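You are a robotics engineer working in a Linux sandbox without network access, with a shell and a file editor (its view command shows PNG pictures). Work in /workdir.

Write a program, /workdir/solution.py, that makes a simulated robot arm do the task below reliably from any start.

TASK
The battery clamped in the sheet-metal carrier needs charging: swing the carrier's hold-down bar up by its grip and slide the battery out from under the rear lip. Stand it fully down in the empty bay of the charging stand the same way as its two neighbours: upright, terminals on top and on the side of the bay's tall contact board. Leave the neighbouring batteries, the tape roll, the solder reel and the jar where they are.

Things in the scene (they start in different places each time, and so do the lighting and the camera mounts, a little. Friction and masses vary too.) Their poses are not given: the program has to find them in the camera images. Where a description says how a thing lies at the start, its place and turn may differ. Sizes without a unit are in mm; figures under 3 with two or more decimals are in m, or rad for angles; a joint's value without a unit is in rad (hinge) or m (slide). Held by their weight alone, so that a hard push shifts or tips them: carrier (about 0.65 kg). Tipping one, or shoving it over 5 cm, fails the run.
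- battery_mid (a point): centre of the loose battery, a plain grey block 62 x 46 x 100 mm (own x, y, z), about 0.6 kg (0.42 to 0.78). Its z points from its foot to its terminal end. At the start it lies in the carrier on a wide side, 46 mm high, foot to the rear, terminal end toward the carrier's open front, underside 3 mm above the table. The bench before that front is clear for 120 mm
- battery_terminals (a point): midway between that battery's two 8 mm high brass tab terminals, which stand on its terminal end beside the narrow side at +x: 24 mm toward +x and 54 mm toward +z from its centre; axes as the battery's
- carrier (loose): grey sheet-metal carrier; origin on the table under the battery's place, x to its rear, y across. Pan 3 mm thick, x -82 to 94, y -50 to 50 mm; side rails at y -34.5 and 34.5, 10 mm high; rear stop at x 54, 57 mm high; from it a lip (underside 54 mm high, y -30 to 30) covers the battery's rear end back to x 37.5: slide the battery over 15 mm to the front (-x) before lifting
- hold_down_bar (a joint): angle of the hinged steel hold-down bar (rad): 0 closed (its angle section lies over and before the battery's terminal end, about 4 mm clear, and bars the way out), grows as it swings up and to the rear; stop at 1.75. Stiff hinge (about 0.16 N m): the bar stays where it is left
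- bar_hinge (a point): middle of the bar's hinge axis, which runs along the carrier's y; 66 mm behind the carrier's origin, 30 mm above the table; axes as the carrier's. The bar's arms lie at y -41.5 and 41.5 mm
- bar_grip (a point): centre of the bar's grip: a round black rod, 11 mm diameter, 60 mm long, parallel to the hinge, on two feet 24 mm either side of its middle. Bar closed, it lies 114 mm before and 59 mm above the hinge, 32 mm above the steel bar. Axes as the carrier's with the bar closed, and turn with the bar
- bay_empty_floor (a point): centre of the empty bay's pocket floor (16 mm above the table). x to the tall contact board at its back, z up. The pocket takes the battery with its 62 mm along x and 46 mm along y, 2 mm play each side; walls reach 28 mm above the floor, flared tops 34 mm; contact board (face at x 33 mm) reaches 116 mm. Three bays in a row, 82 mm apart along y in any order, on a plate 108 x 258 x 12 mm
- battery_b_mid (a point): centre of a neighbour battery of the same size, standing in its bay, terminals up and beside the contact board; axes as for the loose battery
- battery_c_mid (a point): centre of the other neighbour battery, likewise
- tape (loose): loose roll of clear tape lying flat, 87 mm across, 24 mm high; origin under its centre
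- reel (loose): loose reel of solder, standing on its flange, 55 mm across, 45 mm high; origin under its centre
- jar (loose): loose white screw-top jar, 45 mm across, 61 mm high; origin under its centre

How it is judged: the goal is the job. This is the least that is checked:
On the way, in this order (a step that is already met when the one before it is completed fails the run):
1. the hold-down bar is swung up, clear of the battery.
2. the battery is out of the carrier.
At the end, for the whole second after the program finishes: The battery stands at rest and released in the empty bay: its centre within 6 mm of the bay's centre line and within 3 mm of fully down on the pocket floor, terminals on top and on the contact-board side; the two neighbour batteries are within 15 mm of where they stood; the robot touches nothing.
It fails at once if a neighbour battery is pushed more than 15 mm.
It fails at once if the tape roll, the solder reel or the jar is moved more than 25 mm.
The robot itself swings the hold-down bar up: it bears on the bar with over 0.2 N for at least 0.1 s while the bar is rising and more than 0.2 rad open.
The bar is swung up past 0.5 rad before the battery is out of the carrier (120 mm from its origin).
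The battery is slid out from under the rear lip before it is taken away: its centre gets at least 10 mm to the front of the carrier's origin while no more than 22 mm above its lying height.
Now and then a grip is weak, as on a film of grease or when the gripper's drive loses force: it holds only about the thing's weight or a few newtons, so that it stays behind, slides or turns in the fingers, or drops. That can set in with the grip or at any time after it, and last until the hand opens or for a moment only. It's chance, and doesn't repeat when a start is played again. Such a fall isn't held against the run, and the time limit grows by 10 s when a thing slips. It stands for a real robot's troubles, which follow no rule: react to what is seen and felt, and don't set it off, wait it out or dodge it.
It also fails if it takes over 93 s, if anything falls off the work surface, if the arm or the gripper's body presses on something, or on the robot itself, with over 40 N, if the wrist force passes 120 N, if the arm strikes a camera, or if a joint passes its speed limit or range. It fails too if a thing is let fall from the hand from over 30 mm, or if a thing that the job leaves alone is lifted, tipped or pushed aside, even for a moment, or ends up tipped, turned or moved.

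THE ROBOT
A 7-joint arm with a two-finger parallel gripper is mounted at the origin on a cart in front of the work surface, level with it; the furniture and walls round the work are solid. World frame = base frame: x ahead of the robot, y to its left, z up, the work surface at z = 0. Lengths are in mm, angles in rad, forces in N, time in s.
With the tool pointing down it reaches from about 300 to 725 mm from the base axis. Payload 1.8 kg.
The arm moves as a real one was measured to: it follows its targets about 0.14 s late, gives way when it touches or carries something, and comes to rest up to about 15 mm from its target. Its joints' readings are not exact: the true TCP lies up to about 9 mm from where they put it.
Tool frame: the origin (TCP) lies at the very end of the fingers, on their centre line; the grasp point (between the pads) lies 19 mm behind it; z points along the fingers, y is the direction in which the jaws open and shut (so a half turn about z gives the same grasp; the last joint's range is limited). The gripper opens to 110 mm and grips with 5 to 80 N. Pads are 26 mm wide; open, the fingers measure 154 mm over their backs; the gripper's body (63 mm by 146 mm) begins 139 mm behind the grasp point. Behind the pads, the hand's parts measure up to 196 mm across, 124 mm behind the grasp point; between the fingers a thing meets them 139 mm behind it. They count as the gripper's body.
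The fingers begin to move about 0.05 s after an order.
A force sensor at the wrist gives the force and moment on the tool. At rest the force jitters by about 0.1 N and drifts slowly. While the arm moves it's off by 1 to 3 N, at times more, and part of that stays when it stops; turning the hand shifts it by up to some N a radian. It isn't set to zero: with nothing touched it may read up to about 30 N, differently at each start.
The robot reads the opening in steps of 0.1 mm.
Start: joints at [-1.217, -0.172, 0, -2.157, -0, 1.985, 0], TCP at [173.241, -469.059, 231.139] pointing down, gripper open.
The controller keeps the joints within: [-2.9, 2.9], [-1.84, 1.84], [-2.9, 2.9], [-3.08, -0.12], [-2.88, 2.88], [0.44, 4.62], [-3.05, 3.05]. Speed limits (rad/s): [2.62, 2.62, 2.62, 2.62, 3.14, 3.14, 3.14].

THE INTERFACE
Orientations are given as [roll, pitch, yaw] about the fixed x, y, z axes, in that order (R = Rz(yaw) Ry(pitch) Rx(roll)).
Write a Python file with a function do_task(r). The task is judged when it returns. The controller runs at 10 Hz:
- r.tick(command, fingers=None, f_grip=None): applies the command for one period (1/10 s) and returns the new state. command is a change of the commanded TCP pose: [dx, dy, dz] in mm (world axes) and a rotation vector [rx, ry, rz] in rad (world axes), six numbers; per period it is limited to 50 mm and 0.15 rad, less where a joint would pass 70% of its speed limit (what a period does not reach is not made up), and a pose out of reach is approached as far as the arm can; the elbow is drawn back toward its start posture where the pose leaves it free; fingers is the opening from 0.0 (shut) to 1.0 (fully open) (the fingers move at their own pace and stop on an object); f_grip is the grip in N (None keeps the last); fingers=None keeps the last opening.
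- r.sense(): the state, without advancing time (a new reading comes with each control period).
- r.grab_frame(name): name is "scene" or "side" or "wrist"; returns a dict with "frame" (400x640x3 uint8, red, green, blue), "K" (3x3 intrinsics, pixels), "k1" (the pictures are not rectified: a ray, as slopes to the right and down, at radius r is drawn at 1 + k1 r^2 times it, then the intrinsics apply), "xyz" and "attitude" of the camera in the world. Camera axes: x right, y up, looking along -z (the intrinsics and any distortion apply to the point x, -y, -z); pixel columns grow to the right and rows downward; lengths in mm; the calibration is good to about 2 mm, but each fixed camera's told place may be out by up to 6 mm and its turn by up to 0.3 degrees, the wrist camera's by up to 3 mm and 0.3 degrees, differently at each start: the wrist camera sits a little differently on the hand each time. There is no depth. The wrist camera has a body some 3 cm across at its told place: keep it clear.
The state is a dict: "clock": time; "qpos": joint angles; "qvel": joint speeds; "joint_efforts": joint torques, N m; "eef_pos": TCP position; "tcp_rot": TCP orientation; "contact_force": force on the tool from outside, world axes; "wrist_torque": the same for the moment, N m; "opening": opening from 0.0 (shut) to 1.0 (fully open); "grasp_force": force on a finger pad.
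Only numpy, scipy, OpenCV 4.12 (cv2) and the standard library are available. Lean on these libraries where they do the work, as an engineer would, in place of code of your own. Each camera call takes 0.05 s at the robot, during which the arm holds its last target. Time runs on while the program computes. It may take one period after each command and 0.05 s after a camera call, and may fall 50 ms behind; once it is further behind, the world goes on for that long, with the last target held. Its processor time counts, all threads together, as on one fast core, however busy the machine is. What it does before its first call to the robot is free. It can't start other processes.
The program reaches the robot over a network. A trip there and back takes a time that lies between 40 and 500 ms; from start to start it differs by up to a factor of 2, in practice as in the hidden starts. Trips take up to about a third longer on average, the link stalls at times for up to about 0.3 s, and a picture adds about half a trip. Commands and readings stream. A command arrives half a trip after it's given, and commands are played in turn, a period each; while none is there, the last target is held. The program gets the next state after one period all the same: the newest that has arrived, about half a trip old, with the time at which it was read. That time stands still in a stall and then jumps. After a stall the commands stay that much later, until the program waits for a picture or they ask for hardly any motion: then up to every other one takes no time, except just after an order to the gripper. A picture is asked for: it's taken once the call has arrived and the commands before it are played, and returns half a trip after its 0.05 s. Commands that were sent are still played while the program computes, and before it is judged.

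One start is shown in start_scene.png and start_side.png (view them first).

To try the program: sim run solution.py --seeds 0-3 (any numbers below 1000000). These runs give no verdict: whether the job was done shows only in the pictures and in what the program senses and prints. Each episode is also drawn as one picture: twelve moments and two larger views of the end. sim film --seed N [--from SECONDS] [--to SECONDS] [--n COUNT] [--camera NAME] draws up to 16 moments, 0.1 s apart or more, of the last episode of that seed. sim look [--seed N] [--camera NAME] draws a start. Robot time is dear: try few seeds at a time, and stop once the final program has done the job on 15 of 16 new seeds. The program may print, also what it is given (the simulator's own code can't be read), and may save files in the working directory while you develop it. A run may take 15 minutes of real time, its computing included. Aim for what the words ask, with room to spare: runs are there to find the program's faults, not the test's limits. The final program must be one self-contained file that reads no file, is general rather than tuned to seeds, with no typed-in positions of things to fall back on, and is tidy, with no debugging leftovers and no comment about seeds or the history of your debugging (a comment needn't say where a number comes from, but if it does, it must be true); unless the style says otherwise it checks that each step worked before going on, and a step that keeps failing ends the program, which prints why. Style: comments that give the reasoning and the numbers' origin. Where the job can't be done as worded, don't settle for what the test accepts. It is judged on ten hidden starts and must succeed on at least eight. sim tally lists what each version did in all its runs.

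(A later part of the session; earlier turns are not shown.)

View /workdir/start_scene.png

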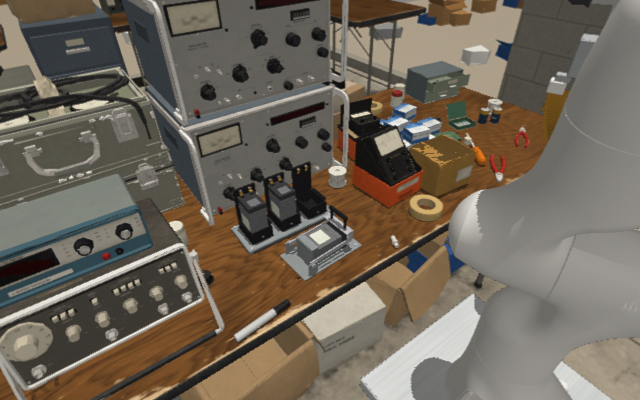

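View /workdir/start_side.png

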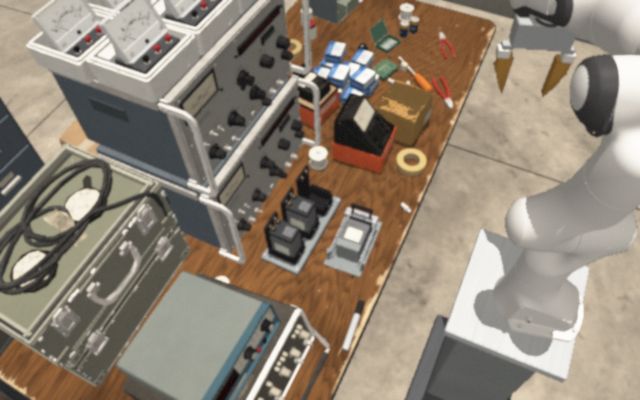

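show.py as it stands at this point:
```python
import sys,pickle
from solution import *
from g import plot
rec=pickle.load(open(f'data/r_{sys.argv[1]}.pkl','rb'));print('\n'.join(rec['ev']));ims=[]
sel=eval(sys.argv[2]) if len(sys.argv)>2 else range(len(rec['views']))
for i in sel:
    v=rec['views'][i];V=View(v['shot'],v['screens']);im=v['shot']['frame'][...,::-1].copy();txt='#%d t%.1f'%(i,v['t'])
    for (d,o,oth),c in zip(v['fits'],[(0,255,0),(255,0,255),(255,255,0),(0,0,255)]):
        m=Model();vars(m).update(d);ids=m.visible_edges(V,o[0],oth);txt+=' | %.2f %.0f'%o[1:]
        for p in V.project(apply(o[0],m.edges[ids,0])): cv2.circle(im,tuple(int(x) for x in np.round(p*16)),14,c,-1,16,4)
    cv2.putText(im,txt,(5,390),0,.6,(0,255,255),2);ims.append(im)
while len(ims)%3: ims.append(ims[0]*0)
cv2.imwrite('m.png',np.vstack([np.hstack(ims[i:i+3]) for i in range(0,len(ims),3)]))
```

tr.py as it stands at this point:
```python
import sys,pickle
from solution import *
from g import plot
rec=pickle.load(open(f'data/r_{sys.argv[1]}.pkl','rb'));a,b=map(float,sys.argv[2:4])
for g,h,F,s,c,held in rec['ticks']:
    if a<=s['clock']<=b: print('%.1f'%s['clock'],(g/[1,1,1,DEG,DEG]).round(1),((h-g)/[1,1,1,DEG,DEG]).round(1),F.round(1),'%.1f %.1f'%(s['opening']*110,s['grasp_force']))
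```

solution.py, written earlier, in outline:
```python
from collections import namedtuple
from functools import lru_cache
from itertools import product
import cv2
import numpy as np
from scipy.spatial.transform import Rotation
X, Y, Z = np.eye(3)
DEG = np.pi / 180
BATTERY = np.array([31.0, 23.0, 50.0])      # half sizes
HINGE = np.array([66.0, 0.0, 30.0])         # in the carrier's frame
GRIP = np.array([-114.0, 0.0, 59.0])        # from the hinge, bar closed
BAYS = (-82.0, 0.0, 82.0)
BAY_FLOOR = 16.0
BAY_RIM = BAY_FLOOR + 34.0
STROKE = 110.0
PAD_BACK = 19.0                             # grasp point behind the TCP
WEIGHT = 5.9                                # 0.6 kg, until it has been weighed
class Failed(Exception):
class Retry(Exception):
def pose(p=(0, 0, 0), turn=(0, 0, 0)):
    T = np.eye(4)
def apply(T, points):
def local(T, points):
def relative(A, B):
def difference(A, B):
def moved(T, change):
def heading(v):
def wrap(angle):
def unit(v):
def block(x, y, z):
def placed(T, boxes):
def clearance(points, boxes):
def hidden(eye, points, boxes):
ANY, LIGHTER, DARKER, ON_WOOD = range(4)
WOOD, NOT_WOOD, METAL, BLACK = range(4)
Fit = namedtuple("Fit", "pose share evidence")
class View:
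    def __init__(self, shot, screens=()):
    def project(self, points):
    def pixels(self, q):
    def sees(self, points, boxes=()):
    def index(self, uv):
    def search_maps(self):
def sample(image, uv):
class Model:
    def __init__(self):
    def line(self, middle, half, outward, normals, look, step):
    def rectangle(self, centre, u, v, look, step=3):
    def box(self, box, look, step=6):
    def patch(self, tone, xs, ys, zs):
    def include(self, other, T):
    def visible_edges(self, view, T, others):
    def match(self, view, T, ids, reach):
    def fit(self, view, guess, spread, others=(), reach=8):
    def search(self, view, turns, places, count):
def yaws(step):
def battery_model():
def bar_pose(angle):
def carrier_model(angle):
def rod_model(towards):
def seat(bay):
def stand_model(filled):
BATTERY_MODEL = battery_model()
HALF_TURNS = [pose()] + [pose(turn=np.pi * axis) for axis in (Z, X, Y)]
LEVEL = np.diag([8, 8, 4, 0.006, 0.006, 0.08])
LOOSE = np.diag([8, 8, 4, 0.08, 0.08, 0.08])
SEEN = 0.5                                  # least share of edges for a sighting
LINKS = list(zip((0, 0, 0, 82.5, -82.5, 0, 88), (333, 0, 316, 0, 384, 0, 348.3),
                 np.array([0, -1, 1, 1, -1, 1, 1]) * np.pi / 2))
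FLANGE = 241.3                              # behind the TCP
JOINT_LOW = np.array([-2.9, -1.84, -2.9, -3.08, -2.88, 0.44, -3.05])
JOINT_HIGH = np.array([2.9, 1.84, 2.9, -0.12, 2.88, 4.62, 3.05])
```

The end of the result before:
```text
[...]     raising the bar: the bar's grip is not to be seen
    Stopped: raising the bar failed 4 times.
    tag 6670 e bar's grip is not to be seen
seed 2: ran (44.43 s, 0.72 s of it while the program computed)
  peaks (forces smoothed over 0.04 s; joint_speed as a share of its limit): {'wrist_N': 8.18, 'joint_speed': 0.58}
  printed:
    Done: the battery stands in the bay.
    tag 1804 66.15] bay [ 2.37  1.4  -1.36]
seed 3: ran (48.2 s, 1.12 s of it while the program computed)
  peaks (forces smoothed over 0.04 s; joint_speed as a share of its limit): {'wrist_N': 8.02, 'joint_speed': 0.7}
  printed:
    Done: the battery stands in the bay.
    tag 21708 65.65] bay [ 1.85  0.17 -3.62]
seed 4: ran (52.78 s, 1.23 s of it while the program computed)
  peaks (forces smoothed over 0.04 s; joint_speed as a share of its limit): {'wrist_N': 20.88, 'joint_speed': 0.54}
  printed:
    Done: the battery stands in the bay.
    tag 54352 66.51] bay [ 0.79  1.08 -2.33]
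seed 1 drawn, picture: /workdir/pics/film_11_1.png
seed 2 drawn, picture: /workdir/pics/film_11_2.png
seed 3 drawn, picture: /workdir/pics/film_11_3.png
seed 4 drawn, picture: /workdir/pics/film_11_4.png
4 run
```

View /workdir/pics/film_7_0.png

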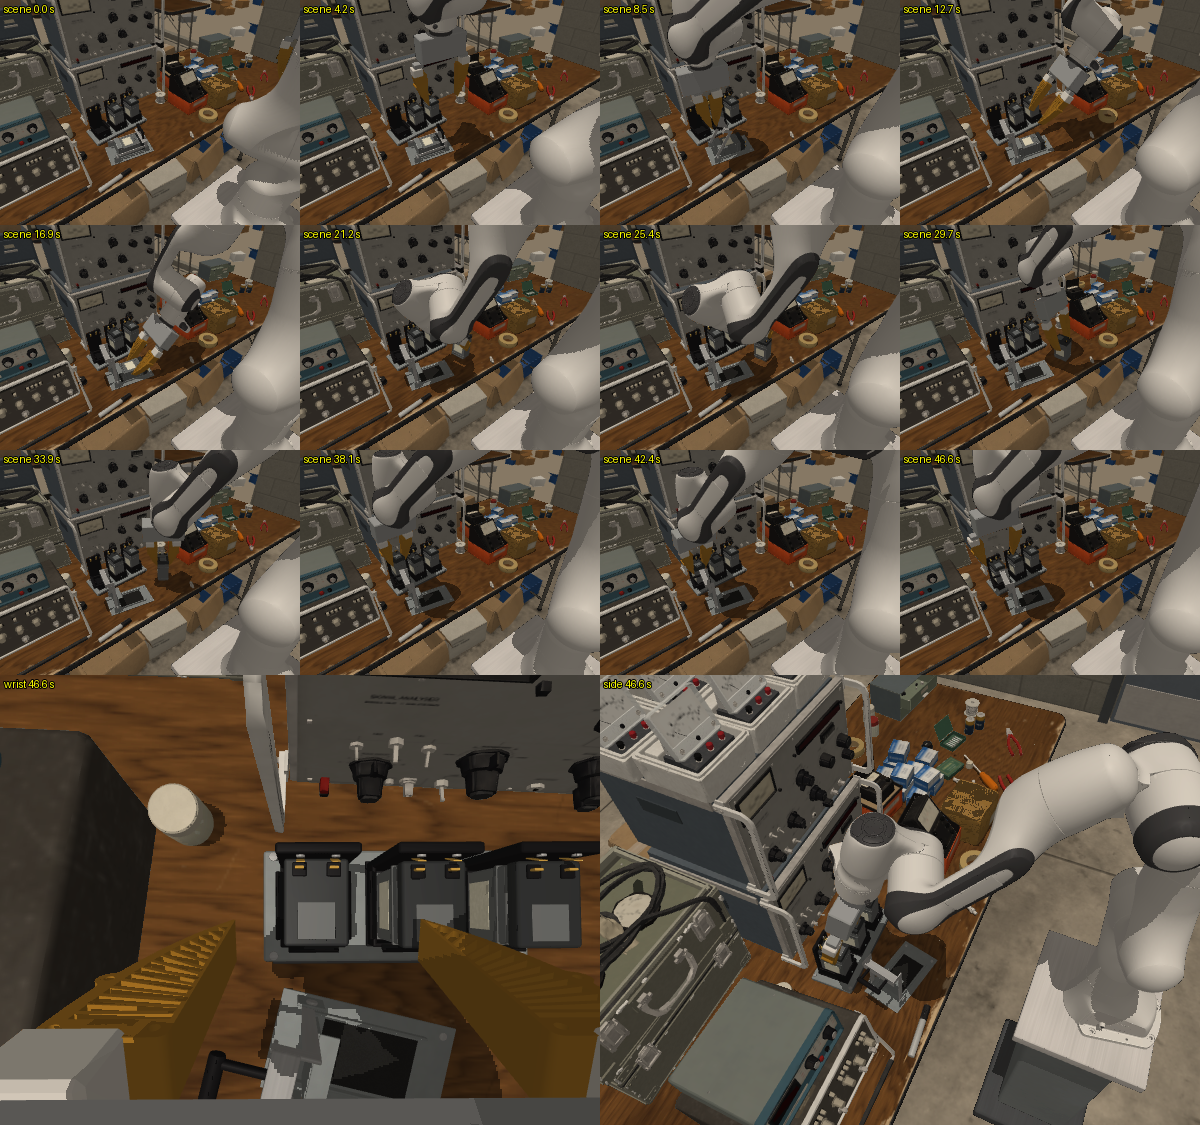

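```bash
cd /workdir; python3 show.py 6670 '[0,1]'; cp m.png n.png;  python3 show.py 21708;python3 show.py 54352; cat > pk.py <<'E'
import sys,pickle,numpy as np
for t in sys.argv[1:]:
    T=pickle.load(open(f'data/r_{t}.pkl','rb'))['ticks'];c=np.array([x[3]['clock'] for x in T]);F=np.array([x[3]['contact_force'] for x in T]);d=np.linalg.norm(np.diff(F,axis=0),axis=1)
    V=np.array([x[3]['qvel'] for x in T]);Q=np.array([x[3]['qpos'] for x in T]);i,j=np.unravel_index(abs(V).argmax(),V.shape)
    print(t,'jumps',[(float(c[k+1].round(1)),float(d[k].round(1))) for k in np.flatnonzero(d>4)],'vmax',c[i].round(1),j+1,V[i,j].round(2),'q4min',Q[:,3].min().round(2),'q7',abs(Q[:,6]).max().round(2))
E
python3 pk.py 24074 1804 21708 54352
```

View /workdir/n.png

View /workdir/m.png

```text
  3.4 survey (0.47) [452.76  -1.79   2.27  -0.     0.01 -83.39] [615.5   30.38   3.86  -0.01   0.25   1.4 ] -82.0
  5.0 see_carrier (0.01) [452.15  -2.19   6.7    0.02   0.03 -83.36] True
  5.0 !! see_bar the bar's grip is not to be seen
  6.0 see_carrier (0.01) [452.22  -2.13   6.89   0.05   0.07 -83.38] True
  6.0 !! see_bar the bar's grip is not to be seen
  6.9 see_carrier (0.01) [452.5   -1.96   6.48   0.08   0.12 -83.32] True
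  6.9 !! see_bar the bar's grip is not to be seen
  7.9 see_carrier (0.01) [452.29  -1.96   5.77   0.1    0.15 -83.53] True
  7.9 !! see_bar the bar's grip is not to be seen
  3.6 survey (0.62) [463.8   70.48   3.87  -0.04   0.01  83.2 ] [609.77  42.22   4.7    0.05   0.04  -3.33] -82.0
  5.1 see_carrier (0.01) [463.67  69.71   4.79  -0.09   0.    83.13] True
  5.1 see_bar (0.02) [-47.72   1.76  89.01] 0.0010882487833474563
  6.8 settle err [ 0.4   0.19 -1.13 -0.02  0.08  0.02] F [-0.3   0.22  0.12] open 36.0 gf 0.0
  7.2 grip err [ 0.49  0.31 -1.07 -0.04  0.05  0.01] F [ 0.07 -0.36 -1.17] open 8.7 gf 8.0
 10.4 release err [ 0.25 -0.6   0.04 -0.12  0.03 -0.08] F [-0.08 -0.1  -0.36] open 19.4 gf 0.0
 11.1 raise_bar (0.19) 1.5910450421964064
 11.1 choose_grip (0.00) [463.09  64.54  40.87 -96.8   42.  ] 88.0
 14.7 see_battery (0.06) [ 460.98   67.34   29.92   -7.36 -123.78  123.84] carrier [-2.7   2.36 25.13] bay [-150.02   98.46  -40.92]
 14.7 see_carrier (0.01) [462.63  67.9    2.77  -0.2   -0.08  82.86] True
 14.7 choose_grip (0.00) [460.28  61.39  40.92 -96.76  42.  ] 88.0
 16.6 settle err [-0.44  1.22 -1.43 -0.16  0.17  0.11] F [ 0.31 -0.5  -0.34] open 88.0 gf 0.0
 16.9 grip err [ 0.1   0.13 -1.19 -0.11  0.12 -0.06] F [-0.85 -0.12 -0.65] open 59.6 gf 69.8
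 18.3 see_in_hand (0.14) [ 2.49  1.12 -6.23 99.01 98.87 43.9 ] [-31.33   1.86  25.77] [ 0.24 -0.38 -3.94]
 18.3 see_carrier (0.01) [462.19  68.14   2.82  -0.27  -0.14  83.02] True
 19.9 see_in_hand (0.14) [ 2.1   1.4  -5.75 99.22 98.91 43.67] [-29.41   0.57  57.25] [ 0.36  0.2  -5.34]
 19.9 choose_place (0.02) [ 422.99  -61.02   57.37 -126.76  -47.65]
 23.4 see_in_hand (0.00) [ 1.83  1.32 -5.56 99.06 98.77 43.83] [-141.3    28.7    66.91] [ 0.35 -0.03 -5.28]
 24.7 press_down (0.02) [416.05 -68.28  51.31   0.02   0.22 143.65] [-187.    -39.53  -19.43] [1.03 1.35 2.11]
 25.2 release err [ 0.9   0.52 -0.7   0.1  -0.19  0.02] F [ 0.17  0.3  -0.07] open 87.3 gf 0.0
 26.1 choose_grip (0.00) [416.09 -68.19  84.31 143.65 -15.  ] 72.0
 30.9 see_battery (0.05) [417.76 -70.53  53.57   0.01   0.22 144.23] carrier [-143.1    27.01   50.71] bay [-185.17  -41.68  -17.18]
 30.9 choose_grip (0.00) [417.79 -70.44  86.57 144.23 -15.  ] 72.0
 34.0 settle err [ 0.09  1.   -0.11  0.28 -0.04 -0.21] F [-0.07 -0.2   0.22] open 72.1 gf 0.0
 34.3 grip err [-0.14  0.59 -0.68  0.35 -0.02 -0.26] F [-0.08  0.06  0.09] open 43.5 gf 70.0
 35.5 see_in_hand (0.00) [  -8.99    0.67   12.29 -178.42    0.05  -23.71] [-140.69   24.2    81.78] [-0.44  0.31 -5.27]
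 41.3 see_in_hand (0.00) [  -9.81    0.92   13.46 -178.42    0.06  -23.69] [ -89.48 -146.2   113.72] [-0.21  0.24 -5.64]
 41.3 see_stand (0.08) [609.03  40.51   8.08   0.39  -0.12  -3.3 ]
 42.3 settle err [ 0.04  0.91 -0.35 -0.07  0.13 -0.59] F [-0.36  0.51 -5.83] open 43.5 gf 70.0
 44.1 press_down (0.03) [606.1  -41.27  72.    -0.15  -0.35  -3.83] [ 1.9   0.62 -1.53] [-4.77  0.72  2.82]
 44.6 release err [-0.16 -0.25 -0.1  -0.15  0.04 -0.02] F [-0.22  0.7  -0.27] open 59.7 gf 0.0
 46.8 see_stand (0.08) [608.47  41.15   7.86   0.64   0.04  -3.27]
 46.9 see_battery (0.05) [605.68 -41.34  69.32  -0.16  -0.34  -4.02] carrier [ -91.3  -156.04   65.65] bay [ 1.85  0.17 -3.62]
  3.6 survey (0.50) [464.16  67.37   1.28  -0.12   0.12  89.48] [613.92  35.58   1.51  -0.09  -0.03  -3.33] -82.0
  5.7 see_carrier (0.01) [463.22  66.84   0.9   -0.17   0.09  89.43] True
  5.7 see_bar (0.02) [-47.85   0.02  88.97] 0.00031237525287680645
  7.4 settle err [ 0.46  0.22 -1.18 -0.02  0.08  0.02] F [ 0.85 -0.26 -0.02] open 36.0 gf 0.0
  7.8 grip err [ 0.62  0.35 -0.92 -0.08  0.04  0.04] F [-0.09  0.27 -0.17] open 8.7 gf 8.0
 11.1 release err [ 0.44 -0.99  0.12 -0.08  0.02 -0.15] F [ 0.07 -0.09  0.32] open 20.7 gf 0.0
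 11.8 raise_bar (0.19) 1.587875819711918
 11.8 choose_grip (0.00) [464.11  61.44  38.3  -90.52  42.  ] 88.0
 15.5 see_battery (0.06) [ 461.67   66.49   26.44   -0.81  126.69 -127.11] carrier [-0.44  1.51 25.54] bay [-153.77  103.98  -40.96]
 15.5 see_carrier (0.01) [461.86  68.62  -1.    -0.23   0.04  89.41] True
 15.5 choose_grip (0.00) [461.75  60.49  37.46 -89.26  42.  ] 88.0
 17.3 settle err [ 0.42  1.26 -1.46 -0.16  0.12  0.13] F [-0.85  0.5   0.11] open 88.0 gf 0.0
 17.7 grip err [ 0.89  0.17 -1.19 -0.09  0.06 -0.01] F [-0.28 -0.   -0.66] open 59.6 gf 69.8
 19.2 see_in_hand (0.12) [-12.07   0.59  16.33  97.27  97.31  45.74] [-0.92 -0.48 27.99] [-0.17  0.48 -0.1 ]
 19.2 see_carrier (0.00) [461.51  67.26  -0.58  -0.25  -0.04  89.34] True
 20.6 see_in_hand (0.11) [-18.05   0.71  23.6   99.45  99.46  43.37] [-22.92  -1.03  26.35] [ 0.42  0.49 -0.57]
 20.6 see_carrier (0.00) [461.21  67.76  -0.79  -0.32  -0.07  89.58] True
 21.8 see_in_hand (0.11) [-18.18   0.7   24.32  99.52  99.51  43.31] [-30.3   -1.31  26.04] [0.08 1.19 0.01]
 21.8 see_carrier (0.01) [461.19  67.91  -0.85  -0.38  -0.11  89.54] True
 23.3 see_in_hand (0.00) [-17.87   0.71  25.03  99.57  99.53  43.27] [-35.93  -1.03  45.55] [-0.09 -0.35 -6.11]
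 23.3 choose_place (0.01) [455.15 -74.65  93.11 -74.26 -46.97]
 26.3 see_in_hand (0.01) [-18.2    0.72  24.12  99.44  99.44  43.42] [-161.88    3.53   71.05] [-0.03  0.1  -6.46]
 27.6 press_down (0.02) [ 464.81  -95.47   50.07    1.06   -0.71 -163.96] [-141.21  -57.57  -17.57] [-1.4   0.61 -1.  ]
 28.1 release err [ 0.23 -0.13  0.1   0.11 -0.6   0.02] F [ 0.02  0.07 -0.04] open 86.6 gf 0.0
 28.8 choose_grip (0.00) [ 464.36  -95.25   83.07 -163.96  -15.  ] 72.0
 31.2 see_battery (0.05) [ 464.7   -93.81   52.34    1.04   -0.7  -163.31] carrier [-161.84   -5.09   52.66] bay [-141.42  -55.92  -15.31]
 31.2 choose_grip (0.00) [ 464.24  -93.59   85.33 -163.31  -15.  ] 72.0
 33.4 settle err [ 0.41 -0.13 -1.25  0.04  0.08 -0.03] F [ 0.23  0.54 -0.05] open 72.1 gf 0.0
 33.8 grip err [ 0.68  0.02 -0.91  0.02  0.04  0.01] F [ 0.29 -0.11 -0.44] open 43.1 gf 70.0
 35.0 see_in_hand (0.00) [  -7.72    0.77   12.71 -178.32   -0.02  -24.54] [-161.02   -6.24   82.11] [ 0.29 -0.05 -6.53]
 40.7 see_in_hand (0.00) [  -8.35    0.92   13.48 -178.33   -0.02  -24.46] [-112.25 -140.77  114.94] [ 0.26 -0.88 -6.1 ]
 40.8 see_stand (0.07) [613.84  34.64   3.47   0.11  -0.18  -3.13]
 41.8 settle err [ 0.39  0.69 -0.08  0.05  0.11 -0.04] F [ 0.29 -0.95 -6.4 ] open 43.1 gf 70.0
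 43.6 press_down (0.03) [613.73 -46.93  93.54   0.33  -1.58  -3.3 ] [ 4.63  0.73 24.22] [-10.8   -0.88  17.67]
 45.2 see_in_hand (0.00) [ -10.32    1.14   11.5  -178.33    0.03  -24.41] [-112.99 -140.69  120.94] [ 0.23 -1.   -6.21]
 45.3 see_stand (0.08) [613.98  34.94   3.01   0.27  -0.19  -3.27]
 46.8 settle err [ 0.89 -0.29  0.12  0.11  0.03 -0.08] F [ 0.55 -0.8  -6.11] open 43.2 gf 70.0
 48.6 press_down (0.03) [610.59 -47.06  68.35   0.06  -0.33  -3.29] [ 1.5   0.27 -0.26] [-5.5  -0.66  3.75]
 49.1 release err [-0.12  0.75 -0.1   0.08  0.03  0.06] F [ 0.57 -0.74  0.27] open 59.5 gf 0.0
 51.4 see_stand (0.09) [613.07  34.53   3.29   0.1    0.08  -3.4 ]
 51.5 see_battery (0.06) [609.15 -46.4   66.82   0.06  -0.33  -3.17] carrier [-113.33 -149.24   66.51] bay [ 0.79  1.08 -2.33]
24074 jumps [(1.3, 4.3), (17.8, 4.3), (23.3, 7.1), (30.7, 6.6), (42.2, 4.1)] vmax 34.2 7 -1.65 q4min -2.75 q7 2.8
1804 jumps [(1.7, 4.0), (4.2, 5.8), (4.3, 4.9), (6.9, 7.0), (7.0, 6.6), (23.6, 16.4), (23.7, 10.6), (30.2, 4.9), (30.3, 4.6), (39.9, 7.1)] vmax 21.0 7 1.82 q4min -2.66 q7 2.79
21708 jumps [(1.6, 5.4), (2.0, 4.4), (14.2, 4.3), (16.8, 4.9), (24.2, 8.0), (34.2, 4.8), (34.3, 5.1), (43.7, 7.4)] vmax 28.1 7 -2.17 q4min -3.01 q7 2.74
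54352 jumps [(0.9, 4.3), (2.0, 4.4), (27.2, 6.3), (34.0, 6.0), (42.5, 9.4), (43.1, 11.7), (43.9, 5.9), (44.1, 5.3), (44.2, 4.3), (48.2, 7.3), (49.0, 4.8)] vmax 37.4 7 -1.7 q4min -2.73 q7 2.78
```

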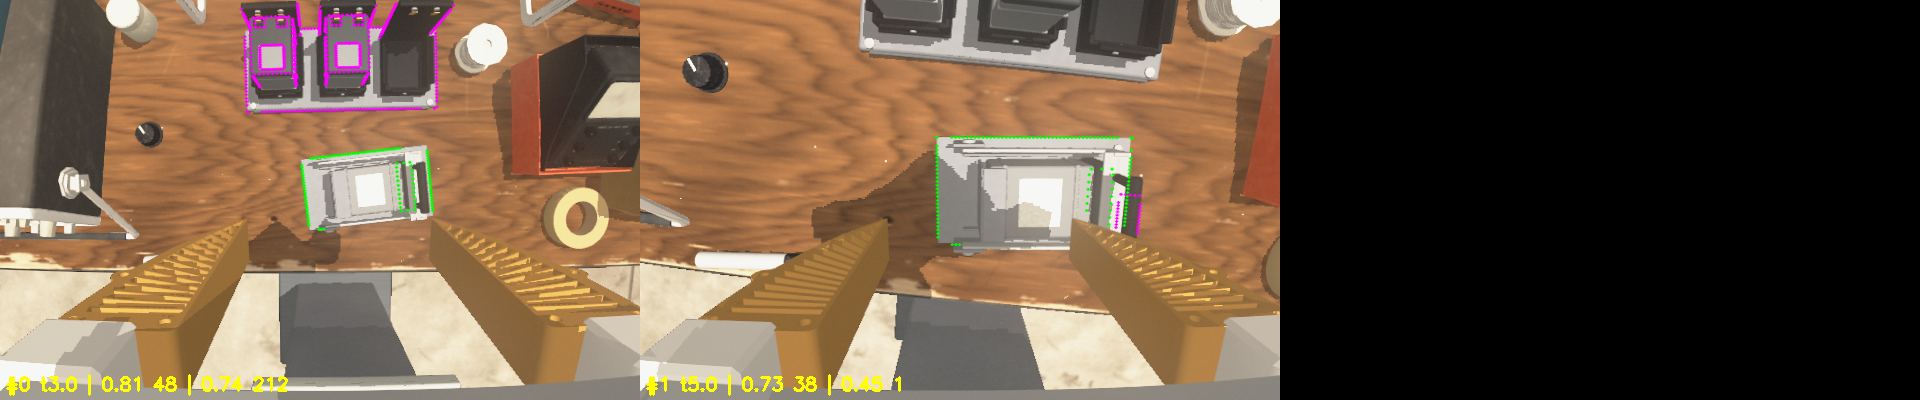

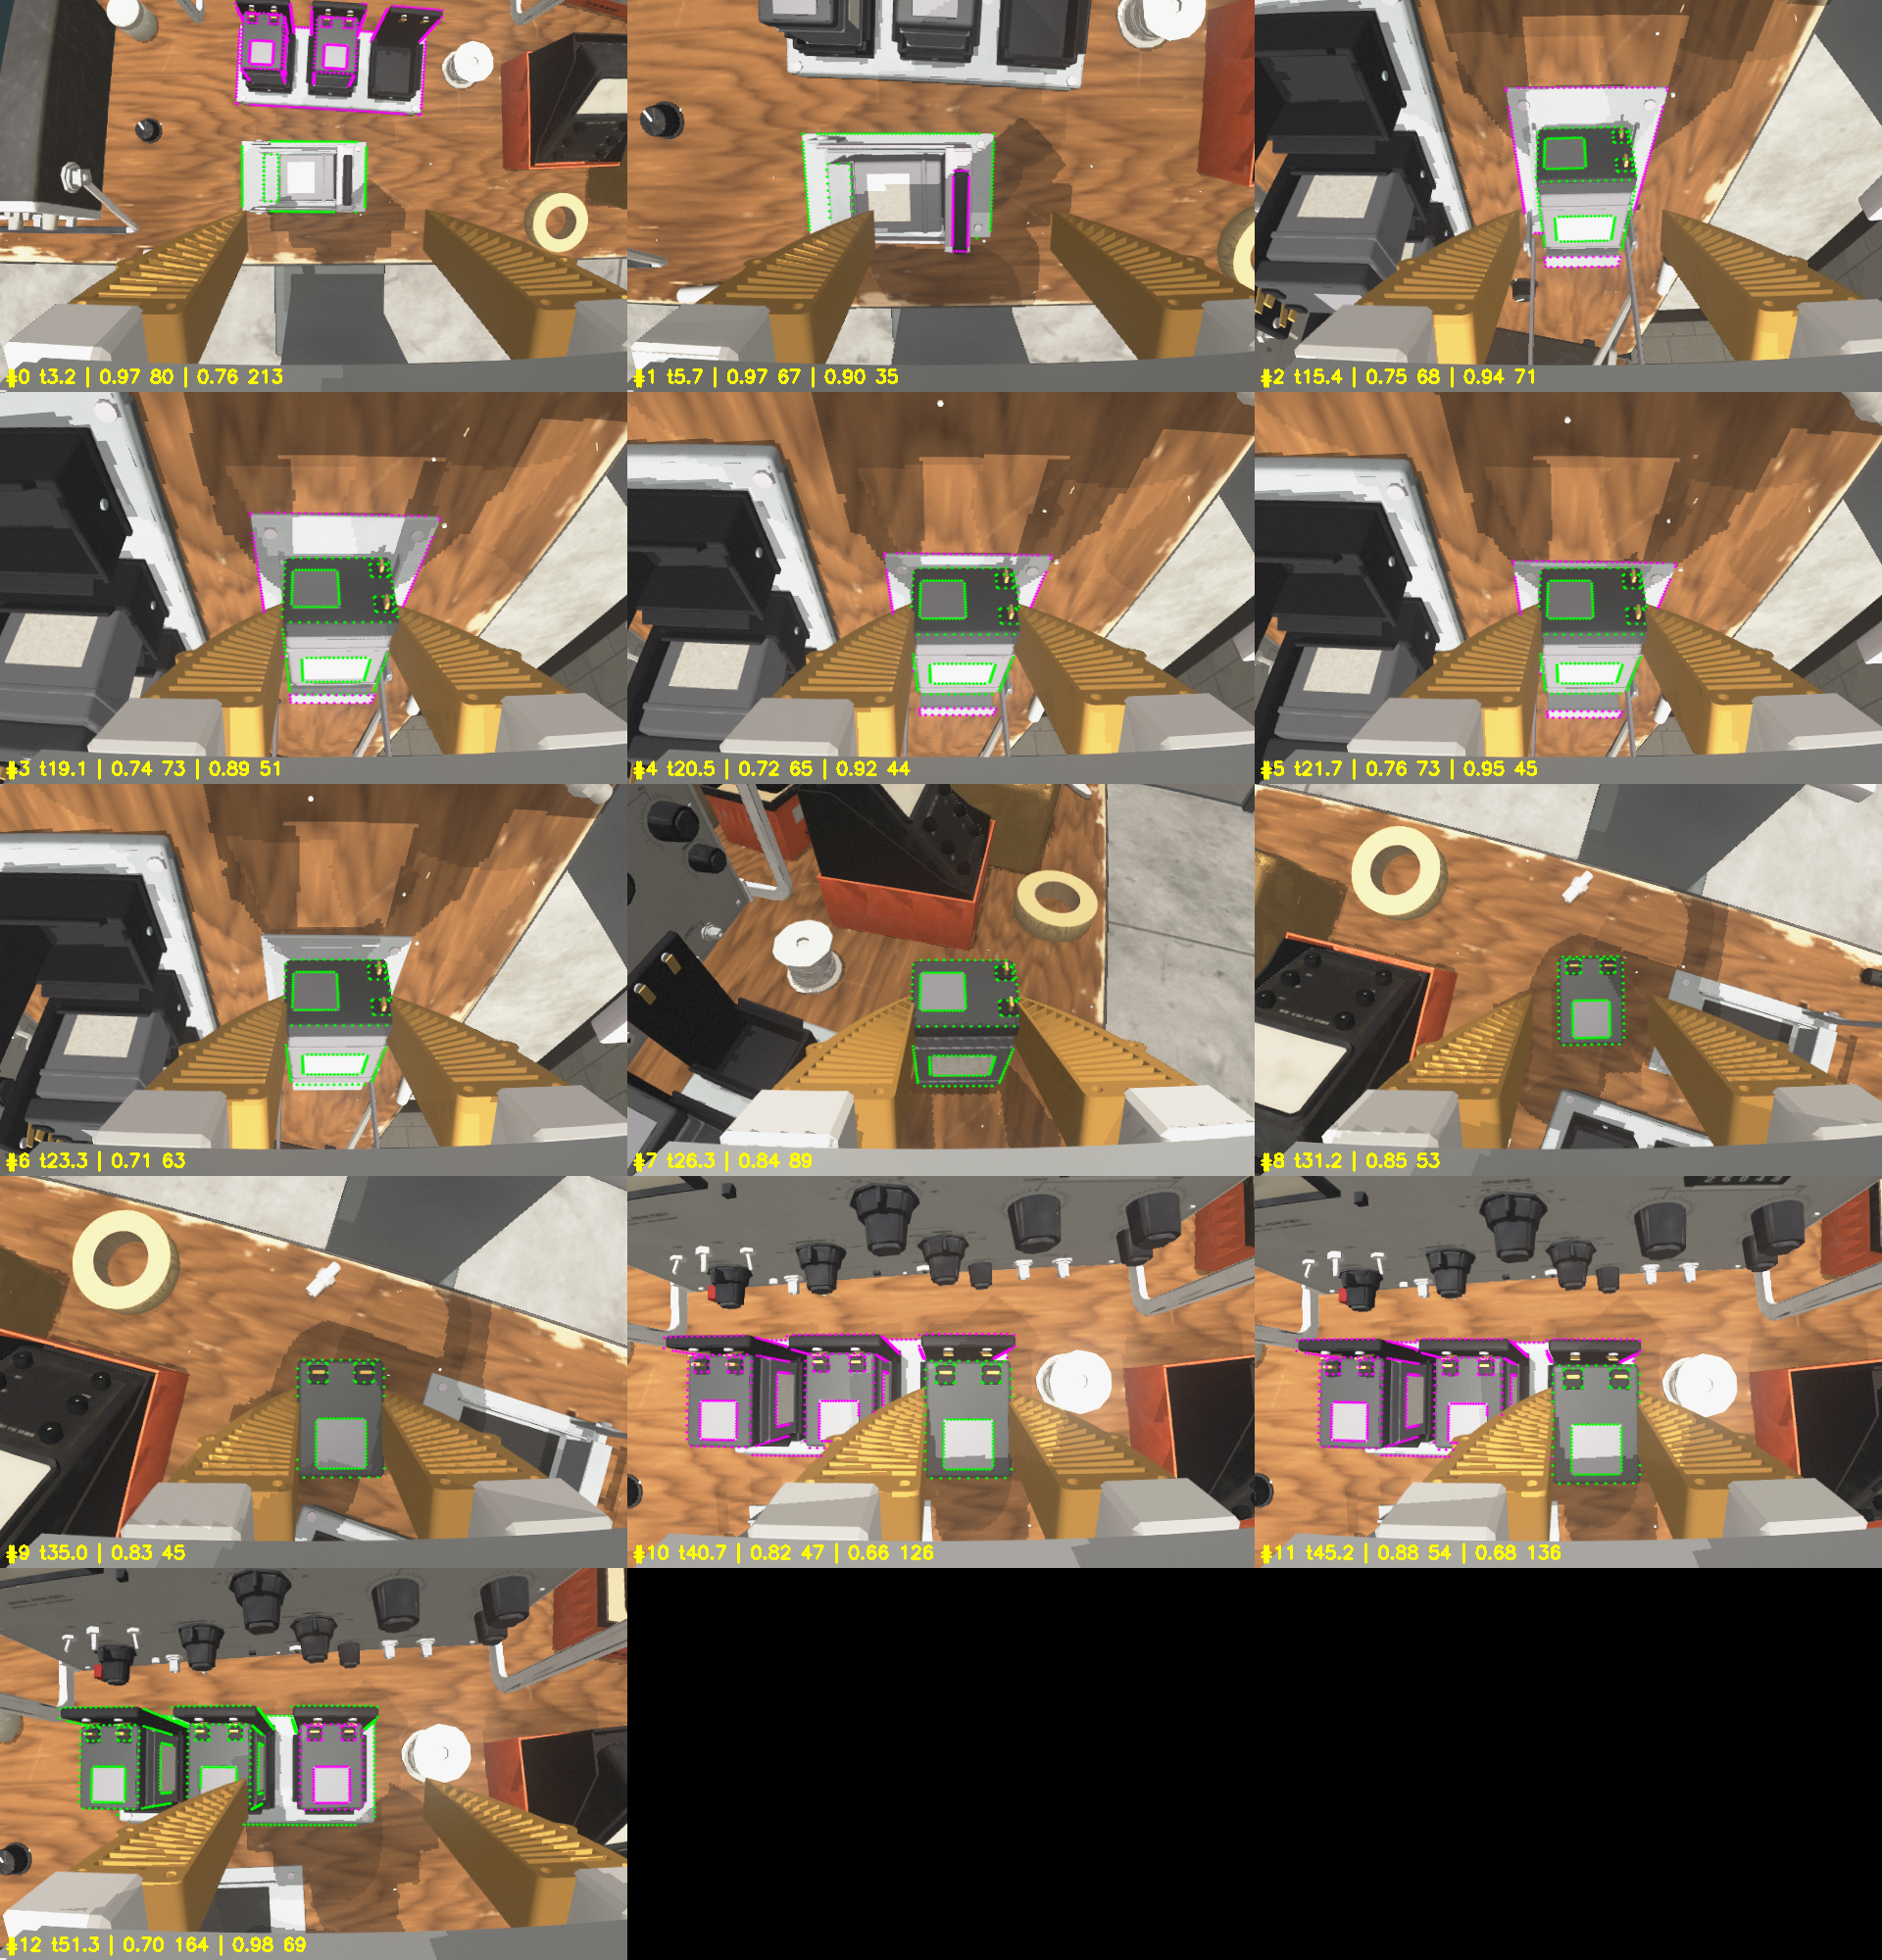

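```bash
cd /workdir; python3 tr.py 54352 41.7 44.3; python3 tr.py 54352 17.3 23.3 | awk 'NR%2'; cat > res.py <<'E'
import sys,pickle,glob,collections
from solution import *
np.set_printoptions(precision=1,suppress=True)
A=collections.defaultdict(list)
for fn in glob.glob('data/r_*'):
  R=pickle.load(open(fn,'rb'))
  g=R['views'][0]['shot']['frame'].mean(2);print(fn,np.percentile(g,[.5,2,5,50,99]))
  for v in R['views']:
    V=View(v['shot'],v['screens'])
    for d,o,oth in v['fits']:
        if o[1]<.6: continue
        m=Model();vars(m).update(d)
        if len(m.edges)<100: continue
        ids=m.visible_edges(V,o[0],oth);off,st,J=m.match(V,o[0],ids,4);mm=off/np.einsum('ni,ni->n',J[:,:3],m.edges[ids,2]@o[0][:3,:3].T)
        for i,x,s in zip(ids,mm,st):
            e=m.edges[i];k=e[0]-e[1]*(e[0]@e[1])
            A[(len(m.edges),int(m.looks[i]),tuple(k.round(1).tolist()),int(abs(e[1]).argmax()))].append(x if s>.8 else np.nan)
for k in sorted(A):
    x=np.array(A[k])
    if np.isfinite(x).sum()>50: print(k,len(x),'%.2f'%np.isfinite(x).mean(),np.nanpercentile(x,[25,50,75]))
E
python3 res.py
```

```text
41.8 [607.9 -46.4 142.8  -3.1 -15.6] [ 0.4  0.7 -0.1 -0.   0.1] [ 0.3 -0.9 -6.4] 43.1 70.0
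41.9 [607.9 -46.4 142.2  -3.1 -15.6] [ 0.6  0.7  0.6 -0.   0.1] [ 0.4 -1.  -6. ] 43.1 70.0
42.0 [607.9 -46.4 140.5  -3.1 -15.6] [ 0.6  0.8  2.4 -0.   0.1] [ 0.  -1.  -5.7] 43.1 70.0
42.1 [607.9 -46.4 137.5  -3.1 -15.6] [ 0.7  0.9  5.2 -0.   0.1] [ 0.2 -1.3 -6. ] 43.1 70.0
42.2 [607.9 -46.4 133.4  -3.1 -15.6] [ 1.   0.9  8.5 -0.   0.1] [ 0.4 -1.5 -5.5] 43.1 70.0
42.3 [607.9 -46.4 128.7  -3.1 -15.6] [ 1.   0.9 11.  -0.  -0. ] [ 0.2 -1.3 -5.6] 43.1 70.0
42.4 [607.9 -46.4 123.9  -3.1 -15.6] [ 0.7  1.1 11.8  0.  -0. ] [-0.4 -0.4 -6.3] 43.1 70.0
42.5 [607.9 -46.4 119.2  -3.1 -15.6] [ 0.3  1.1 11.5  0.   0. ] [-4.4 -1.4  2.2] 43.1 70.0
42.6 [607.9 -46.4 114.5  -3.1 -15.6] [ 2.   0.8 15.8 -0.  -0.4] [-3.8 -1.3  2.3] 43.1 70.0
42.7 [607.9 -46.4 109.7  -3.1 -15.6] [ 2.   0.7 20.3 -0.1 -0.4] [-4.9 -1.1  5.5] 43.1 70.0
42.8 [608.  -46.4 105.   -3.1 -15.6] [ 2.1  0.6 24.8 -0.1 -0.5] [-5.1 -1.3  6. ] 43.1 70.0
42.9 [608.  -46.4 100.3  -3.1 -15.6] [ 2.6  0.5 29.  -0.1 -0.8] [-4.3 -1.   6.6] 43.1 70.0
43.0 [608.  -46.4  96.2  -3.1 -15.6] [ 3.3  0.5 32.3 -0.1 -1.2] [-4.2 -1.5  6.5] 43.1 70.0
43.1 [608.  -46.4  93.2  -3.1 -15.6] [ 4.2  0.4 34.  -0.1 -1.5] [-10.2  -0.6  16.4] 43.2 70.0
43.2 [608.  -46.4  91.4  -3.1 -15.6] [ 4.2  0.3 35.7 -0.1 -1.5] [-9.5 -0.9 14.9] 43.2 70.0
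43.3 [608.  -46.4  90.8  -3.1 -15.6] [ 4.2  0.3 36.2 -0.1 -1.6] [-10.6  -0.8  16.7] 43.2 70.0
43.4 [608.  -46.4  90.8  -3.1 -15.6] [ 4.2  0.3 36.2 -0.1 -1.6] [-10.8  -0.8  17.4] 43.2 70.0
43.5 [608.  -46.4  90.8  -3.1 -15.6] [ 4.2  0.2 36.2 -0.1 -1.6] [-11.   -0.9  17.6] 43.2 70.0
43.6 [608.  -46.4  90.8  -3.1 -15.6] [ 4.2  0.2 36.2 -0.2 -1.6] [-10.8  -0.9  17.7] 43.2 70.0
43.7 [607.9 -46.4  91.8  -3.1 -15.6] [ 4.3  0.2 35.3 -0.2 -1.6] [-11.   -0.8  17.6] 43.2 70.0
43.8 [607.5 -46.3  94.6  -3.1 -15.6] [ 4.7  0.2 32.5 -0.2 -1.6] [-9.6 -0.7 15.5] 43.2 70.0
43.9 [606.8 -46.3  99.3  -3.1 -15.6] [ 5.3  0.2 27.9 -0.2 -1.6] [-6.1 -1.4 10.7] 43.2 70.0
44.0 [605.8 -46.3 105.8  -3.1 -15.6] [ 6.3  0.1 21.5 -0.2 -1.6] [-4.9 -1.3  8.4] 43.2 70.0
44.1 [604.8 -46.2 113.3  -3.1 -15.6] [ 7.3  0.1 14.2 -0.1 -1.6] [-2.  -0.8  4. ] 43.2 70.0
44.2 [603.7 -46.2 120.8  -3.1 -15.6] [ 8.3  0.2  6.9 -0.1 -1.5] [-0.  -1.2  0.2] 43.2 70.0
44.3 [602.6 -46.1 128.3  -3.1 -15.6] [ 8.9  0.4 -0.4 -0.1 -1.3] [ 0.5 -0.9 -3.8] 43.2 70.0
17.3 [461.7  60.5  37.5 -89.3  42. ] [ 0.5  1.3 -1.4  0.1 -0.2] [-0.8  0.5  0.1] 88.0 0.0
17.5 [461.7  60.5  37.5 -89.3  42. ] [ 0.8  0.3 -1.2 -0.  -0.1] [ 0.2 -0.2 -0. ] 68.2 0.0
17.7 [461.7  60.5  37.5 -89.3  42. ] [ 0.9  0.2 -1.2 -0.  -0.1] [-0.3 -0.  -0.7] 59.6 69.8
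17.9 [461.7  57.5  37.5 -89.3  42. ] [ 1.1  3.2 -1.  -0.  -0. ] [-0.8  0.1 -1.6] 61.0 14.8
18.1 [461.6  48.6  37.5 -89.3  42. ] [ 1.2 11.4  0.4  0.   0.2] [-0.3  0.4 -1.2] 61.0 14.8
18.3 [461.5  37.4  37.5 -89.3  42. ] [ 1.5 16.3  3.9  0.2  0.5] [-1.2  0.4 -2. ] 60.9 14.8
18.5 [461.5  31.4  37.5 -89.3  42. ] [ 1.7 11.3  6.5  0.1  0.6] [-0.6  1.2 -0.5] 60.9 14.8
18.7 [461.4  30.7  37.5 -89.3  42. ] [ 1.8  5.   7.3 -0.   0.7] [-0.8  0.9 -0.1] 60.7 14.8
18.9 [461.4  30.7  37.5 -89.3  42. ] [1.8 4.3 7.3 0.  0.7] [-0.4  0.4 -0.5] 60.7 14.8
19.4 [461.4  27.5  37.6 -89.3  42. ] [1.8 7.5 7.2 0.1 0.7] [-0.1  1.  -0.3] 60.7 14.8
19.6 [461.3  17.7  37.6 -89.3  42. ] [ 2.  15.4  7.1  0.2  0.6] [-0.4  1.7  0.1] 60.7 14.8
19.8 [461.2   5.5  37.6 -89.3  42. ] [ 2.2 18.5  7.4  0.1  0.5] [-0.4  3.6 -2.5] 58.5 71.4
20.0 [461.1  -0.9  37.6 -89.3  42. ] [ 2.1 12.5  7.3  0.   0.5] [ 0.2  0.6 -0.1] 58.2 70.0
20.2 [461.1  -1.8  37.6 -89.3  42. ] [ 2.2  5.1  7.3 -0.1  0.6] [0.3 0.8 0.6] 58.2 70.0
20.4 [461.1  -1.8  37.6 -89.3  42. ] [ 2.3  4.   7.3 -0.   0.6] [ 0.3  0.2 -0.6] 58.2 70.0
20.8 [461.1  -3.9  37.6 -89.3  42. ] [2.3 6.1 7.3 0.  0.7] [ 0.3  0.8 -0.3] 58.2 70.0
21.0 [461.   -8.2  37.6 -89.3  42. ] [2.4 9.9 7.2 0.1 0.7] [-0.3  1.7  0.1] 58.2 70.0
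21.2 [461.  -10.3  37.6 -89.3  42. ] [2.3 8.6 7.2 0.1 0.6] [-0.3  1.5  0.2] 58.2 70.0
21.4 [461.  -10.3  37.6 -89.3  42. ] [2.4 5.4 7.2 0.  0.6] [-0.1  1.1  0.5] 58.2 70.0
21.9 [461.  -10.3  38.8 -89.3  42. ] [2.3 5.1 6.1 0.  0.7] [ 0.   1.  -0.1] 58.2 70.0
22.1 [461.  -10.3  48.1 -89.3  42. ] [ 2.3  4.9 -3.1  0.   0.6] [ 0.3  0.8 -4.6] 58.2 70.0
22.3 [461.  -10.3  61.  -89.3  42. ] [  1.8   1.9 -12.9   0.1   0.2] [ 0.7 -0.1 -7.8] 58.2 70.0
22.5 [461.  -10.3  65.6 -89.3  42. ] [ 2.2 -0.2 -7.7  0.  -0.1] [ 0.3  0.1 -6.6] 58.2 70.0
22.7 [461.  -10.3  65.6 -89.3  42. ] [ 3.6 -0.8  0.4 -0.  -0.3] [ 0.3 -0.7 -5.5] 58.2 70.0
22.9 [461.  -10.3  65.6 -89.3  42. ] [ 3.2 -0.6  0.8 -0.  -0.3] [ 0.3 -0.3 -6.3] 58.2 70.0
23.1 [461.  -10.3  65.6 -89.3  42. ] [ 1.9 -0.2  0.2 -0.  -0.3] [ 0.  -0.1 -6.3] 58.2 70.0
data/r_54352.pkl [ 37.   40.3  43.3 119.  247. ]
data/r_24074.pkl [ 35.7  40.   50.3 112.3 246.7]
data/r_1804.pkl [ 29.   38.   43.7 115.7 246.7]
data/r_6670.pkl [ 46.7  51.3  57.7 120.3 245.3]
data/r_21708.pkl [ 34.7  37.7  51.7 114.7 246.3]
(310, 0, (0.0, -30.0, 57.0), 0) 57 0.98 [-0.6 -0.4 -0. ]
(310, 0, (37.5, -0.0, 57.0), 1) 205 0.90 [-1.3 -0.2  0.3]
(310, 0, (56.5, -0.0, 57.0), 1) 214 0.80 [-0.2  0.2  0.7]
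(310, 3, (-82.0, -0.0, 0.0), 1) 250 0.90 [-0.1  0.   0.2]
(310, 3, (-82.0, -0.0, 3.0), 1) 325 1.00 [-0.1  0.1  0.3]
(310, 3, (-0.0, -50.0, 0.0), 0) 176 1.00 [-0.1  0.   0.1]
(310, 3, (-0.0, -50.0, 3.0), 0) 421 0.97 [-0.1  0.   0.2]
(310, 3, (-0.0, 50.0, 0.0), 0) 176 1.00 [-0.1 -0.   0.1]
(310, 3, (-0.0, 50.0, 3.0), 0) 329 0.98 [-0.2 -0.   0.1]
(310, 3, (94.0, -0.0, 3.0), 1) 323 0.81 [-0.2  0.   0.2]
(340, 0, (-30.7, -22.7, -0.0), 2) 321 1.00 [-1.  -0.5  0. ]
(340, 0, (-30.7, -0.0, 49.7), 1) 303 1.00 [-0.1  0.   0.3]
(340, 0, (-0.0, -22.7, -49.7), 0) 168 0.98 [-1.2 -0.8 -0.2]
(340, 0, (-0.0, -22.7, 49.7), 0) 362 0.99 [-2.3 -0.2  1. ]
(340, 0, (-0.0, 22.7, 49.7), 0) 402 1.00 [-0.5 -0.2  0.1]
(340, 0, (30.7, -22.7, -0.0), 2) 238 0.99 [-1.3 -0.5  0.3]
(340, 0, (30.7, -0.0, 49.7), 1) 303 1.00 [-0.1  0.   0.2]
(340, 1, (-26.0, -0.0, 50.0), 1) 455 0.99 [-0.   0.   0.1]
(340, 1, (-21.0, -23.0, -0.0), 2) 216 0.96 [-0.8 -0.4 -0.2]
(340, 1, (0.0, -23.0, -26.0), 0) 252 0.94 [-0.   0.1  0.5]
(340, 1, (0.0, -23.0, 10.0), 0) 252 0.96 [-1.  -0.6 -0.3]
(340, 1, (-0.0, -13.0, 50.0), 0) 455 1.00 [-0.1  0.1  0.1]
(340, 1, (0.0, -0.0, 50.0), 1) 455 1.00 [-0.   0.1  0.3]
(340, 1, (-0.0, 13.0, 50.0), 0) 455 1.00 [-0.   0.2  0.5]
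(340, 1, (21.0, -23.0, -0.0), 2) 216 0.96 [-1.2 -1.  -0.5]
(340, 2, (0.0, -17.0, 51.0), 0) 105 0.91 [-0.7  0.   0.4]
(340, 2, (0.0, -7.0, 51.0), 0) 105 0.91 [0.  0.2 0.7]
(340, 2, (0.0, 7.0, 51.0), 0) 105 0.84 [-0.   0.1  0.3]
(340, 2, (0.0, 17.0, 51.0), 0) 105 0.86 [0.1 0.4 1.1]
(340, 2, (19.0, -0.0, 51.0), 1) 210 0.96 [0.6 0.8 1. ]
(340, 2, (29.0, -0.0, 51.0), 1) 202 0.99 [-0.8 -0.5 -0.1]
(1528, 0, (-30.7, -22.7, 0.0), 2) 104 0.98 [-1.5 -0.5  0.7]
(1528, 0, (-30.7, -0.0, 115.7), 1) 183 0.99 [-0.7 -0.2  0.1]
(1528, 0, (-30.7, 22.7, 0.0), 2) 78 1.00 [-0.3  0.7  1.2]
(1528, 0, (-30.7, 59.3, 0.0), 2) 143 0.97 [-1.4 -0.3  1.2]
(1528, 0, (-30.7, 104.7, 0.0), 2) 52 1.00 [-1.4 -0.5  0.2]
(1528, 0, (-0.0, -22.7, 115.7), 0) 145 0.99 [-0.7 -0.3  0.3]
(1528, 0, (-0.0, 22.7, 115.7), 0) 161 1.00 [-1.1 -0.8 -0.1]
(1528, 0, (-0.0, 59.3, 115.7), 0) 132 1.00 [-1.5 -0.4  1.1]
(1528, 0, (-0.0, 104.7, 115.7), 0) 132 1.00 [-0.7 -0.6 -0. ]
(1528, 0, (30.7, -22.7, 0.0), 2) 91 1.00 [-0.5 -0.1  0.4]
(1528, 0, (30.7, -0.0, 115.7), 1) 252 1.00 [-0.5 -0.1  0.5]
(1528, 0, (30.7, 59.3, 0.0), 2) 143 1.00 [-1.3 -0.7 -0.2]
(1528, 1, (-26.0, -0.0, 116.0), 1) 262 0.98 [-0.1  0.1  0.3]
(1528, 1, (-21.0, 59.0, 0.0), 2) 99 0.98 [-1.7 -1.1  1.1]
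(1528, 1, (0.0, -23.0, 76.0), 0) 76 1.00 [0.  1.  2.6]
(1528, 1, (-0.0, -13.0, 116.0), 0) 114 1.00 [-0.   0.3  0.5]
(1528, 1, (0.0, -0.0, 116.0), 1) 364 1.00 [-0.2 -0.   0.4]
(1528, 1, (-0.0, 13.0, 116.0), 0) 161 1.00 [-0.5 -0.3 -0.1]
(1528, 1, (0.0, 59.0, 76.0), 0) 154 1.00 [ 0.2  0.6 17.8]
(1528, 1, (-0.0, 69.0, 116.0), 0) 143 1.00 [-0.4 -0.3 -0.1]
(1528, 1, (-0.0, 95.0, 116.0), 0) 143 1.00 [0.  0.1 0.5]
(1528, 1, (21.0, -23.0, 0.0), 2) 63 1.00 [-0.3  0.2  0.4]
(1528, 1, (21.0, 59.0, 0.0), 2) 99 1.00 [-1.1 -0.7 -0.2]
(1528, 2, (19.0, -0.0, 117.0), 1) 168 0.98 [0.8 1.1 1.4]
(1528, 2, (29.0, -0.0, 117.0), 1) 168 0.97 [-1.2 -0.3  0.6]
(1528, 3, (-54.0, -0.0, 0.0), 1) 255 0.84 [-0.2  0.2  1.5]
(1528, 3, (-54.0, 0.0, 12.0), 1) 179 0.77 [-0.2  0.1  0.4]
(1528, 3, (-0.0, -129.0, 12.0), 0) 177 0.99 [-0.5  0.   0.2]
(1528, 3, (-0.0, 129.0, 12.0), 0) 140 1.00 [-0.4 -0.   0.2]
(1528, 3, (33.0, -111.0, 0.0), 2) 260 0.56 [-0.9 -0.5 -0.1]
(1528, 3, (33.0, -29.0, 0.0), 2) 122 0.61 [-0.6 -0.3 -0. ]
(1528, 3, (33.0, 29.0, 0.0), 2) 175 0.42 [-1.  -0.8 -0.2]
(1528, 3, (33.0, 111.0, 0.0), 2) 184 0.73 [-1.4 -1.  -0.5]
(1528, 3, (41.0, -53.0, 0.0), 2) 182 0.73 [-1.4 -1.1 -0. ]
(1528, 3, (41.0, -29.0, 0.0), 2) 210 0.32 [-0.2  0.1  1.5]
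(1528, 3, (41.0, -0.0, 132.0), 1) 459 0.94 [-0.   0.1  0.2]
(1528, 3, (41.0, 53.0, 0.0), 2) 278 0.66 [-0.4 -0.   0.3]
(1528, 3, (54.0, -0.0, 12.0), 1) 152 0.99 [0.2 0.5 0.8]
```

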